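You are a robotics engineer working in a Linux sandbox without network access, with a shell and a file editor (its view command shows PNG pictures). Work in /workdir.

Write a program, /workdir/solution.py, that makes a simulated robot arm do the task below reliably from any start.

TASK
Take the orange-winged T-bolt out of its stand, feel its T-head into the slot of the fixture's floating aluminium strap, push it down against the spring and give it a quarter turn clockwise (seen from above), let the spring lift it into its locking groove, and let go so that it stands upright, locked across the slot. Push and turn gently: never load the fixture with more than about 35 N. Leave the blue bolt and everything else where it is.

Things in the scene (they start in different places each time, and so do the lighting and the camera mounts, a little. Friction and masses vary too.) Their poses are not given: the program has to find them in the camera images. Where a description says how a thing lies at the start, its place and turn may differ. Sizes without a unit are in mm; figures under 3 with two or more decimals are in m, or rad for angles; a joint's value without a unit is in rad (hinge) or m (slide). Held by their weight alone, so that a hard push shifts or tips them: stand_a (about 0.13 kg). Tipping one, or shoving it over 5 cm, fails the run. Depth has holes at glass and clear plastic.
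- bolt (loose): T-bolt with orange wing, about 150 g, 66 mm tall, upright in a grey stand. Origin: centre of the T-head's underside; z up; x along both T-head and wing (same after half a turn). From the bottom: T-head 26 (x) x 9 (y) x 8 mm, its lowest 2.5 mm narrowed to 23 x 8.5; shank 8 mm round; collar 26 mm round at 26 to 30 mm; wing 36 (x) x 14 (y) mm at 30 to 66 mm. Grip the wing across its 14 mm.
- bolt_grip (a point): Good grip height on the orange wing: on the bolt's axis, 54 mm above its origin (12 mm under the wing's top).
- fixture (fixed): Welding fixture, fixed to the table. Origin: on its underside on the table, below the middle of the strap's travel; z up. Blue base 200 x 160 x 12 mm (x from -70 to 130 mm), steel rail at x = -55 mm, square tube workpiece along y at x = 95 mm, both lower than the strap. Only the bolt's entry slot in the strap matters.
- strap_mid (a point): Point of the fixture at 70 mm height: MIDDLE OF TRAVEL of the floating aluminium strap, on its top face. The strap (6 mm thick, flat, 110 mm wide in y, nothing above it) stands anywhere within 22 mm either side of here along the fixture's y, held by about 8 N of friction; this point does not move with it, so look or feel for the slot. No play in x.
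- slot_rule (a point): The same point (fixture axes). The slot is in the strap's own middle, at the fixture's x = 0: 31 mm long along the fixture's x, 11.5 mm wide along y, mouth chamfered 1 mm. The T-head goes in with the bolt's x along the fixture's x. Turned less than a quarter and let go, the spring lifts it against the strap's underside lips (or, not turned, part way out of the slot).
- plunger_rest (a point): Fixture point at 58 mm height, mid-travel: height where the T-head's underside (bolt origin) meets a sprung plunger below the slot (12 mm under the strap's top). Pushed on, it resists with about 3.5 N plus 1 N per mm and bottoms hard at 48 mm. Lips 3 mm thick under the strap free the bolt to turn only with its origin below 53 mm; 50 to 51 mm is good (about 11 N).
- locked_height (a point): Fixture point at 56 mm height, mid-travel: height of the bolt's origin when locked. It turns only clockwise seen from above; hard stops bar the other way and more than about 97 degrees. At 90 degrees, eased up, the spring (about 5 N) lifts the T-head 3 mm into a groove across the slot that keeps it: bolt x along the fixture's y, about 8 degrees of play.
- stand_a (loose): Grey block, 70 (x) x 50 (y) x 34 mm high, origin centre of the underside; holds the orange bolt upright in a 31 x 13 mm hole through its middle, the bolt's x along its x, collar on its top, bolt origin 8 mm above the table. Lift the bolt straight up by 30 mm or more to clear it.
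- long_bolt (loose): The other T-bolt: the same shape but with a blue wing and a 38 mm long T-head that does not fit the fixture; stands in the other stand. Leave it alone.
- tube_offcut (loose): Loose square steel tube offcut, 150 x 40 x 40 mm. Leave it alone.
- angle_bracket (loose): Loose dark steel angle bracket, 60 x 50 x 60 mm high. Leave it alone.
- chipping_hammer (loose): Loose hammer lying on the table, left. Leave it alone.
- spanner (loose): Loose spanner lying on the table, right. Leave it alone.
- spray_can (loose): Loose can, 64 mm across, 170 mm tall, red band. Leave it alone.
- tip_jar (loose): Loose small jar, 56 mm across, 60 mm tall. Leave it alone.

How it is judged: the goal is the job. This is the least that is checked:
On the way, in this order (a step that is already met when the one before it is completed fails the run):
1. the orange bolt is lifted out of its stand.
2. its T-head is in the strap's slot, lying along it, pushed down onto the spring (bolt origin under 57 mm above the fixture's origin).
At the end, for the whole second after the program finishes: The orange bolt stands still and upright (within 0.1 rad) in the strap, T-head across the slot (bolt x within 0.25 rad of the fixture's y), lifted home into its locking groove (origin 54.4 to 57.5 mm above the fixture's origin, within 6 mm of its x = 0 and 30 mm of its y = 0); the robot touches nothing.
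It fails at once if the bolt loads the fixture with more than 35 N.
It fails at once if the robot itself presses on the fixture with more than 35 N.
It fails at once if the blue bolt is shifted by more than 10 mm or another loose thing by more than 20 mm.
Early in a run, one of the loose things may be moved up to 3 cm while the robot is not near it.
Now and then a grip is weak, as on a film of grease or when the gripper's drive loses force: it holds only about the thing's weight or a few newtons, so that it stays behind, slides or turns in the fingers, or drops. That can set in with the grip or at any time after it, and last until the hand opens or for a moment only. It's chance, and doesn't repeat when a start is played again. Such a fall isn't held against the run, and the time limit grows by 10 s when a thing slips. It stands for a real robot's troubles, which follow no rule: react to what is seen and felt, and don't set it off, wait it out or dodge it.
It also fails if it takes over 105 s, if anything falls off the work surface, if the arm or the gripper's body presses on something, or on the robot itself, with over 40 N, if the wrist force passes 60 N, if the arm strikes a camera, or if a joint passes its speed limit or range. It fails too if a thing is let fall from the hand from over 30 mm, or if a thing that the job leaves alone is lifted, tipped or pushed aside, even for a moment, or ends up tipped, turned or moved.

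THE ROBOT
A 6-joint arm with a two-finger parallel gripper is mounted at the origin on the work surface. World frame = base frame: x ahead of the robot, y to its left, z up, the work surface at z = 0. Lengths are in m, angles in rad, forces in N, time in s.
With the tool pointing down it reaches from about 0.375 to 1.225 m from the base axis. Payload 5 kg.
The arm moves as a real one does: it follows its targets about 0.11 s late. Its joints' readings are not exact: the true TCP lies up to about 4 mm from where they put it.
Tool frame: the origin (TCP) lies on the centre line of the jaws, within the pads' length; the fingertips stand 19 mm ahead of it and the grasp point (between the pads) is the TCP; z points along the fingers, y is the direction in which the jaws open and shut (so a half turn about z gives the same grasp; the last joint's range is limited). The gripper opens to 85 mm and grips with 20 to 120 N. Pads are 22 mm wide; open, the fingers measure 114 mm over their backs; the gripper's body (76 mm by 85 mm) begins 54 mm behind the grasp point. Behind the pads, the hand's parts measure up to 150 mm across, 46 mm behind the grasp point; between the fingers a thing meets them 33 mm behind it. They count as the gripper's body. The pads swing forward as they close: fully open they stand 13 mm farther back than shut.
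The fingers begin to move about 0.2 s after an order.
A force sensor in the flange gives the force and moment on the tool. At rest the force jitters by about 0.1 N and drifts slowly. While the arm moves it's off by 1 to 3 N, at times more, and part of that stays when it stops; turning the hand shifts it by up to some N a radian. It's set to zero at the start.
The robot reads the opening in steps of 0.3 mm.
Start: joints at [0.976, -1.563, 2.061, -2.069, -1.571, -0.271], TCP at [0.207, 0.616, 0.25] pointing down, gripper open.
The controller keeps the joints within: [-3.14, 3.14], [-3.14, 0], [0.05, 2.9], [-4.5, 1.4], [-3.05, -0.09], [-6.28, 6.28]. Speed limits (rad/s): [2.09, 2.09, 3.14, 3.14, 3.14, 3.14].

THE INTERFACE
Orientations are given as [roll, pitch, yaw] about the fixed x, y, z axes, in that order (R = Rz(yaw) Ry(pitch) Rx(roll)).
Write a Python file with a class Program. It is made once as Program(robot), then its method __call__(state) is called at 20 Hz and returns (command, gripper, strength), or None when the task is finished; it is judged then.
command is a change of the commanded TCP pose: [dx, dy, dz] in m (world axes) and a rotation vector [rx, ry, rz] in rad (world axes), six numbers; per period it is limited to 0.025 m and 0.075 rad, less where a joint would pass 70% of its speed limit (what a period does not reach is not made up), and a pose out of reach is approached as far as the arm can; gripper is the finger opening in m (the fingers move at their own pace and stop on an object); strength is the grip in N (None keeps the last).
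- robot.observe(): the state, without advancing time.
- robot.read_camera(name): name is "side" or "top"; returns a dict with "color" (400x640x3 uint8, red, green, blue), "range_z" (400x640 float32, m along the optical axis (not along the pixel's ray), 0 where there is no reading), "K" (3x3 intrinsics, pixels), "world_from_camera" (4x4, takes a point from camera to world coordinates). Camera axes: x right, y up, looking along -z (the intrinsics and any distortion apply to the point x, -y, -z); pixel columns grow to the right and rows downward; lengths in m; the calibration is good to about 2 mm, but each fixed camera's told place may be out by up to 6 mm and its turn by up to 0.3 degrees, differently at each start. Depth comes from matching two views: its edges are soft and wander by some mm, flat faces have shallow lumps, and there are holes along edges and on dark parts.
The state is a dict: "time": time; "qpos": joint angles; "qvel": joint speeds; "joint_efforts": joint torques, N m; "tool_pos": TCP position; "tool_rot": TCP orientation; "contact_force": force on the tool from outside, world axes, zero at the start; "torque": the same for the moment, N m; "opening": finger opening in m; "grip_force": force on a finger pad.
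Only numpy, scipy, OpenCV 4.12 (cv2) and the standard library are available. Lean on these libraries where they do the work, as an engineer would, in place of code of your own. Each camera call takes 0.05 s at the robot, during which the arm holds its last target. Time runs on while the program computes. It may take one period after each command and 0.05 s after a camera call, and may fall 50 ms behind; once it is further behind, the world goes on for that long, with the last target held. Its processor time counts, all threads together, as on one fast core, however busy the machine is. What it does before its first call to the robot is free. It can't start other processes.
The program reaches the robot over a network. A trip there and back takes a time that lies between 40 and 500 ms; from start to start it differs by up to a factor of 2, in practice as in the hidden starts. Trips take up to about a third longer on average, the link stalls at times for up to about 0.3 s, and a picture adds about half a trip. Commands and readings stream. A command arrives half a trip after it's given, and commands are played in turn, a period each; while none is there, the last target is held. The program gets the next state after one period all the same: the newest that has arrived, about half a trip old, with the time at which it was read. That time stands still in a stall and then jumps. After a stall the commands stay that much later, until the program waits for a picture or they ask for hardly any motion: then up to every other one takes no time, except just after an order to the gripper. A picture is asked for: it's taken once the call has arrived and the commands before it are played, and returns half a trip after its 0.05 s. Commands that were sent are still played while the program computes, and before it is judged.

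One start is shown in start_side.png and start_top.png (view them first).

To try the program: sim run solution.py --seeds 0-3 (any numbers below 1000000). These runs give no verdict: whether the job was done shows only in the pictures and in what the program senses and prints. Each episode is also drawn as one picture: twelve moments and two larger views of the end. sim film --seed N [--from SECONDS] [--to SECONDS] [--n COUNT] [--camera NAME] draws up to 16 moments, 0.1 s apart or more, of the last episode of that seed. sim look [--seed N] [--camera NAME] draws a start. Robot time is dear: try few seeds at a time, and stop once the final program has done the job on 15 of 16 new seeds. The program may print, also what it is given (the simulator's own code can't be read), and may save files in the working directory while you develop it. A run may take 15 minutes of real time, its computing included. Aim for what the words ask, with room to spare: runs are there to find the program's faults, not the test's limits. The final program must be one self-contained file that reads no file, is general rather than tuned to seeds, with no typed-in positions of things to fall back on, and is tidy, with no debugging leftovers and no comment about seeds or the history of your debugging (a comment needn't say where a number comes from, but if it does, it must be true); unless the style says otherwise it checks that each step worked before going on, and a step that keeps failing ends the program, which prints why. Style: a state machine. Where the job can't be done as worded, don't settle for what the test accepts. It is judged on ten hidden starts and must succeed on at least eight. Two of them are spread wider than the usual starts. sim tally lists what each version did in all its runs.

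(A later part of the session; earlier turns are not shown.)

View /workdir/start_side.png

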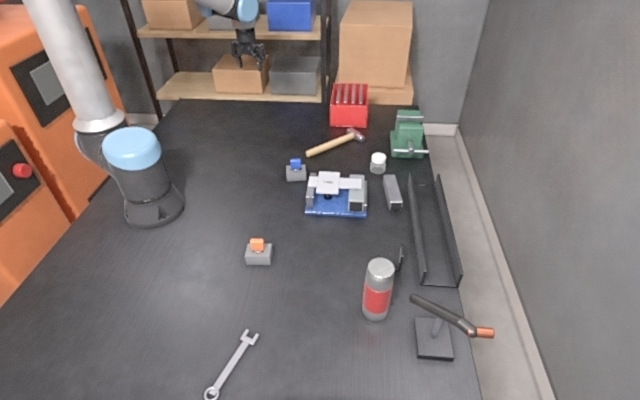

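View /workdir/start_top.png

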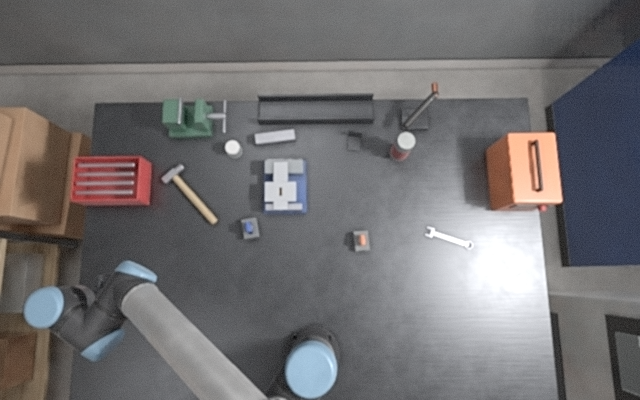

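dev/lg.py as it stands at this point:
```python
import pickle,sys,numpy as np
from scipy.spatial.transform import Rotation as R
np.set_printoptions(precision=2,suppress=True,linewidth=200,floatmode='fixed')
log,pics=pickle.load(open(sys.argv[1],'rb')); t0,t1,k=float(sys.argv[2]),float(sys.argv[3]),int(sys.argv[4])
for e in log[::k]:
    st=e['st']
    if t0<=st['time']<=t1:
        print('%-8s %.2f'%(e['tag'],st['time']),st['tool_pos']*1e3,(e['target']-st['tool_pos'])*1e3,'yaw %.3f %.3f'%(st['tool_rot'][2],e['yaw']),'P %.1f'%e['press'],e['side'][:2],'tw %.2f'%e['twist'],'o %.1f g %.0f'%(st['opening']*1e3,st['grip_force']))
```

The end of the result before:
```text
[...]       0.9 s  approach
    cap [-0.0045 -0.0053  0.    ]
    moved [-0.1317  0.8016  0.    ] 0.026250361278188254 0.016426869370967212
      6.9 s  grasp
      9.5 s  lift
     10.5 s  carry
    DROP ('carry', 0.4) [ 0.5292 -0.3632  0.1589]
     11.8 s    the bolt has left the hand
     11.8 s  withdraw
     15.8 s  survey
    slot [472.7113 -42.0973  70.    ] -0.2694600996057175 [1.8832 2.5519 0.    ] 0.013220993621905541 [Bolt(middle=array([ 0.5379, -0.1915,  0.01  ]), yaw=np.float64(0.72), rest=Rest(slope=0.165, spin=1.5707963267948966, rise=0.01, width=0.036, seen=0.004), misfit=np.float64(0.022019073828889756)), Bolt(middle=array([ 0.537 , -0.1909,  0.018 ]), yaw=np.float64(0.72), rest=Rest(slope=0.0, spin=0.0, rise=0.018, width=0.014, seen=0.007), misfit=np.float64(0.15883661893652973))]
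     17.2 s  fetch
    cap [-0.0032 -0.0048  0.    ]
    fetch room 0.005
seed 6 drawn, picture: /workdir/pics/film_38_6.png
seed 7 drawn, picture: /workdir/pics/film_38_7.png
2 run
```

```bash
cd /workdir; python3 dev/lg.py data/run_255061.pkl 8 10 2;python3 dev/lg.py data/run_255061.pkl 28 41 5; sim film --seed 7 --from 21 --to 25.7 --n 4; ls -t pics | head -2
```

View /workdir/pics/film_38_7.png

```text
grasp    8.18 [ 501.20 -248.30   62.00] [-0.01  0.00 -0.00] yaw 0.724 0.724 P 0.1 [-0.01  0.01] tw 0.00 o 40.0 g 0
grasp    8.28 [ 501.20 -248.29   62.01] [-0.00 -0.00 -0.01] yaw 0.724 0.724 P 0.1 [-0.01  0.02] tw 0.00 o 40.0 g 0
grasp    8.39 [ 501.20 -248.30   62.01] [-0.00  0.01 -0.01] yaw 0.724 0.724 P 0.2 [0.01 0.02] tw 0.00 o 40.0 g 0
grasp    8.48 [ 501.20 -248.30   62.00] [-0.00  0.00 -0.00] yaw 0.724 0.724 P 0.4 [-0.01  0.03] tw 0.00 o 40.0 g 0
grasp    8.57 [ 501.20 -248.29   62.00] [-0.00  0.00 -0.00] yaw 0.724 0.724 P 0.1 [-0.01  0.03] tw 0.01 o 36.4 g 0
grasp    8.68 [ 501.20 -248.29   62.01] [-0.01  0.00 -0.01] yaw 0.724 0.724 P 0.3 [-0.00  0.01] tw 0.00 o 19.3 g 0
grasp    8.78 [ 501.31 -248.39   62.13] [-0.12  0.09 -0.13] yaw 0.724 0.724 P 3.1 [-0.14  0.44] tw 0.00 o 13.1 g 60
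grasp    8.82 [ 501.31 -248.38   62.14] [-0.12  0.09 -0.14] yaw 0.724 0.724 P 2.9 [-0.14  0.48] tw 0.01 o 13.1 g 59
lift     8.99 [ 501.28 -248.36   62.11] [-0.09  0.07  0.86] yaw 0.724 0.724 P -0.3 [ 0.10 -0.03] tw -0.00 o 13.6 g 26
lift     9.08 [ 501.23 -248.33   62.04] [-0.03  0.03  7.95] yaw 0.724 0.724 P 0.7 [ 0.17 -0.04] tw 0.00 o 13.9 g 5
lift     9.15 [ 501.23 -248.32   62.04] [-0.03  0.03 20.20] yaw 0.724 0.724 P 0.6 [ 0.16 -0.01] tw 0.01 o 13.9 g 5
lift     9.28 [ 501.12 -248.23   62.75] [ 0.08 -0.06 35.05] yaw 0.724 0.724 P -1.2 [ 0.13 -0.08] tw 0.01 o 13.9 g 5
lift     9.37 [ 501.04 -248.16   66.44] [ 0.16 -0.13 48.34] yaw 0.724 0.724 P -1.7 [ 0.09 -0.02] tw -0.00 o 13.9 g 4
lift     9.47 [ 501.04 -248.16   76.79] [ 0.16 -0.14 54.49] yaw 0.724 0.724 P -1.6 [-0.21  0.32] tw -0.00 o 13.9 g 3
lift     9.57 [ 501.11 -248.23   89.44] [ 0.08 -0.07 55.98] yaw 0.724 0.724 P -0.8 [-0.14  0.23] tw -0.00 o 13.9 g 5
withdraw 9.68 [ 501.25 -248.34  108.38] [-0.05  0.05 42.63] yaw 0.724 0.724 P -1.3 [-0.01  0.09] tw -0.01 o 0.3 g 0
withdraw 9.79 [ 501.32 -248.40  126.30] [-0.12  0.11 24.71] yaw 0.724 0.724 P -1.0 [-0.04  0.14] tw 0.00 o 0.0 g 0
withdraw 9.89 [ 501.37 -248.44  141.03] [-0.18  0.15  9.97] yaw 0.724 0.724 P 0.5 [-0.11  0.15] tw -0.01 o 0.0 g 0
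withdraw 9.98 [ 501.54 -248.57  149.04] [-0.34  0.28  1.96] yaw 0.724 0.724 P 0.2 [0.04 0.08] tw 0.00 o 0.0 g 0
carry    28.20 [580.07  20.02 131.15] [ 0.20 -0.04 -0.03] yaw -0.155 -0.155 P -2.0 [-0.48  0.53] tw -0.12 o 13.6 g 21
carry    28.43 [580.16  20.02 130.99] [ 0.11 -0.04  0.12] yaw -0.155 -0.155 P -1.9 [-0.49  0.52] tw -0.13 o 13.6 g 21
insert   28.69 [580.16  20.01 131.00] [ 0.11 -0.03 -1.20] yaw -0.155 -0.155 P 0.2 [0.02 0.00] tw 0.00 o 13.6 g 21
insert   28.94 [580.15  20.01 130.03] [ 0.12 -0.04 -1.13] yaw -0.155 -0.155 P 0.0 [ 0.01 -0.00] tw 0.01 o 13.6 g 21
insert   29.18 [580.17  20.01 129.29] [ 0.10 -0.03 -1.20] yaw -0.155 -0.155 P 0.7 [0.02 0.00] tw 0.01 o 13.6 g 21
insert   29.43 [580.15  20.01 128.25] [ 0.12 -0.03 -1.20] yaw -0.155 -0.155 P 0.0 [-0.02  0.02] tw -0.00 o 13.6 g 21
insert   29.69 [580.15  20.02 127.20] [ 0.12 -0.04 -1.20] yaw -0.155 -0.155 P 0.3 [-0.01  0.01] tw -0.00 o 13.6 g 21
insert   29.93 [580.15  20.01 126.27] [ 0.12 -0.03 -1.20] yaw -0.155 -0.155 P 0.4 [-0.02 -0.03] tw 0.00 o 13.6 g 21
insert   30.17 [580.16  20.01 125.40] [ 0.12 -0.03 -1.20] yaw -0.155 -0.155 P -0.0 [-0.04 -0.02] tw -0.00 o 13.6 g 21
insert   30.44 [580.15  20.01 124.30] [ 0.12 -0.03 -1.20] yaw -0.155 -0.155 P 0.3 [-0.03 -0.02] tw -0.00 o 13.6 g 21
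insert   30.66 [580.44  19.94 123.71] [-0.17  0.04 -1.20] yaw -0.155 -0.155 P 4.2 [0.14 0.19] tw 0.01 o 13.6 g 22
insert   30.94 [580.46  19.94 122.86] [-0.19  0.04 -1.20] yaw -0.155 -0.155 P 4.2 [0.16 0.16] tw 0.00 o 13.6 g 23
insert   31.19 [580.46  19.95 122.09] [-0.19  0.03 -1.20] yaw -0.155 -0.155 P 4.6 [0.12 0.16] tw 0.01 o 13.6 g 23
insert   31.45 [580.47  19.93 121.34] [-0.20  0.05 -1.20] yaw -0.155 -0.155 P 4.3 [0.11 0.09] tw 0.01 o 13.6 g 23
insert   31.69 [580.46  19.94 120.64] [-0.19  0.04 -1.20] yaw -0.155 -0.155 P 4.3 [0.13 0.10] tw 0.01 o 13.6 g 21
insert   31.92 [580.45  19.93 119.94] [-0.18  0.05 -1.20] yaw -0.155 -0.155 P 4.2 [0.10 0.08] tw 0.02 o 13.6 g 21
insert   32.17 [580.45  19.94 119.13] [-0.18  0.04 -1.20] yaw -0.155 -0.155 P 4.0 [0.09 0.07] tw 0.01 o 13.9 g 21
insert   32.45 [580.64  19.89 118.53] [-0.37  0.09 -0.70] yaw -0.155 -0.155 P 9.3 [-0.81  0.41] tw 0.01 o 13.9 g 22
insert   32.70 [580.37  19.77 117.88] [-0.11  0.07 -1.20] yaw -0.155 -0.155 P 1.8 [-0.05 -3.21] tw 0.01 o 13.9 g 15
insert   32.92 [580.47  19.67 117.38] [-0.22 -0.00 -1.20] yaw -0.155 -0.155 P 4.0 [-0.33 -2.79] tw 0.01 o 13.9 g 21
insert   33.20 [580.46  19.55 116.66] [-0.23  0.01 -1.20] yaw -0.155 -0.155 P 1.7 [ 0.05 -1.88] tw 0.02 o 13.9 g 21
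insert   33.44 [580.16  19.44 115.64] [ 0.05 -0.07 -1.20] yaw -0.155 -0.155 P 0.2 [-0.38 -2.75] tw 0.01 o 13.9 g 21
insert   33.70 [580.13  19.34 114.57] [ 0.07 -0.08 -1.20] yaw -0.155 -0.155 P 0.2 [-0.19 -1.56] tw 0.02 o 13.9 g 21
insert   33.94 [580.10  19.27 113.75] [ 0.10 -0.02 -1.20] yaw -0.155 -0.155 P 0.1 [-0.10 -0.68] tw 0.01 o 13.9 g 21
insert   34.19 [580.09  19.26 112.81] [ 0.11 -0.00 -1.20] yaw -0.155 -0.155 P -0.4 [-0.07 -0.48] tw 0.01 o 13.9 g 21
insert   34.45 [580.09  19.26 111.80] [ 0.11 -0.01 -1.20] yaw -0.155 -0.155 P 0.4 [-0.08 -0.56] tw 0.01 o 13.9 g 21
insert   34.68 [580.09  19.25 110.90] [ 0.10  0.00 -1.20] yaw -0.155 -0.155 P 0.2 [-0.09 -0.58] tw 0.01 o 13.9 g 21
insert   34.90 [580.08  19.25 110.05] [ 0.11  0.00 -1.20] yaw -0.155 -0.155 P 0.1 [-0.10 -0.55] tw 0.00 o 13.9 g 21
insert   35.19 [580.08  19.25 109.11] [ 0.11  0.00 -1.20] yaw -0.155 -0.155 P -0.0 [-0.08 -0.56] tw 0.00 o 13.9 g 21
insert   35.45 [580.09  19.25 108.17] [ 0.10  0.00 -1.20] yaw -0.155 -0.155 P 0.1 [-0.08 -0.61] tw 0.01 o 13.9 g 21
insert   35.70 [580.09  19.25 107.17] [ 0.10  0.01 -1.20] yaw -0.155 -0.155 P 0.2 [-0.09 -0.58] tw -0.00 o 13.9 g 21
insert   35.95 [580.33  19.19 106.37] [-0.13  0.06 -1.20] yaw -0.155 -0.155 P 4.2 [-0.18 -0.39] tw 0.00 o 13.9 g 22
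insert   36.20 [580.36  19.19 105.59] [-0.16  0.06 -1.20] yaw -0.155 -0.155 P 4.4 [-0.37 -0.32] tw 0.01 o 13.9 g 22
push     36.45 [580.38  19.19 104.78] [-0.18  0.07 -1.20] yaw -0.155 -0.155 P 5.0 [-0.54 -0.23] tw 0.00 o 13.9 g 23
push     36.68 [580.41  19.18 104.11] [-0.21  0.08 -1.31] yaw -0.155 -0.155 P 5.7 [-0.69 -0.17] tw 0.01 o 13.9 g 23
push     36.93 [580.44  19.17 103.32] [-0.25  0.09 -1.32] yaw -0.155 -0.155 P 6.3 [-0.93 -0.14] tw -0.01 o 13.9 g 22
push     37.20 [580.48  19.16 102.46] [-0.28  0.10 -1.35] yaw -0.155 -0.155 P 7.5 [-1.09 -0.13] tw -0.01 o 13.9 g 21
push     37.45 [580.51  19.16 101.66] [-0.33  0.10 -1.36] yaw -0.155 -0.155 P 8.1 [-1.19 -0.03] tw 0.00 o 13.9 g 21
push     37.69 [580.54  19.16 100.93] [-0.38  0.10 -1.37] yaw -0.155 -0.155 P 8.8 [-1.28  0.02] tw 0.01 o 13.9 g 21
push     37.95 [580.56  19.14 100.41] [-0.41  0.11 -1.38] yaw -0.155 -0.155 P 9.3 [-1.33  0.08] tw 0.01 o 13.9 g 21
push     38.17 [580.58  19.12 100.02] [-0.45  0.13 -0.33] yaw -0.155 -0.155 P 9.5 [-1.38  0.12] tw 0.00 o 13.9 g 21
push     38.45 [580.57  19.14 100.09] [-0.44  0.12 -0.40] yaw -0.155 -0.155 P 9.5 [-1.21  0.16] tw 0.00 o 13.9 g 21
set_down 38.68 [580.57  19.13 100.16] [-0.45  0.12  0.70] yaw -0.155 -0.155 P 9.2 [-1.03  0.15] tw 0.00 o 13.9 g 21
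set_down 38.95 [580.56  19.14 101.15] [-0.44  0.12  0.70] yaw -0.155 -0.155 P 8.5 [-0.65  0.10] tw 0.00 o 13.9 g 21
set_down 39.17 [580.53  19.14 101.90] [-0.41  0.11  0.70] yaw -0.155 -0.155 P 7.9 [-0.34  0.05] tw 0.00 o 13.9 g 21
set_down 39.45 [580.49  19.15 102.80] [-0.37  0.11  0.70] yaw -0.155 -0.155 P 6.3 [-0.11 -0.01] tw -0.00 o 13.9 g 20
set_down 39.68 [580.46  19.16 103.48] [-0.34  0.10  0.70] yaw -0.155 -0.155 P 5.5 [ 0.09 -0.10] tw -0.01 o 13.9 g 20
set_down 39.90 [580.44  19.16 104.21] [-0.32  0.10  0.70] yaw -0.155 -0.155 P 4.6 [ 0.22 -0.12] tw 0.00 o 13.9 g 20
set_down 40.17 [580.40  19.17 104.79] [-0.28  0.09  0.70] yaw -0.155 -0.155 P 4.2 [ 0.37 -0.17] tw 0.01 o 13.9 g 21
set_down 40.45 [580.37  19.18 105.60] [-0.25  0.08  0.70] yaw -0.155 -0.155 P 3.7 [ 0.47 -0.28] tw 0.01 o 13.9 g 21
withdraw 40.70 [580.33  19.18 106.24] [-0.21  0.07 -0.35] yaw -0.155 -0.155 P 3.0 [ 0.59 -0.32] tw 0.01 o 13.9 g 21
withdraw 40.93 [580.31  19.19 106.21] [-0.19  0.07 -0.31] yaw -0.155 -0.155 P 2.7 [ 0.53 -0.31] tw 0.01 o 13.9 g 21
picture: /workdir/pics/part_1_7.png
part_1_7.png
film_38_7.png
```

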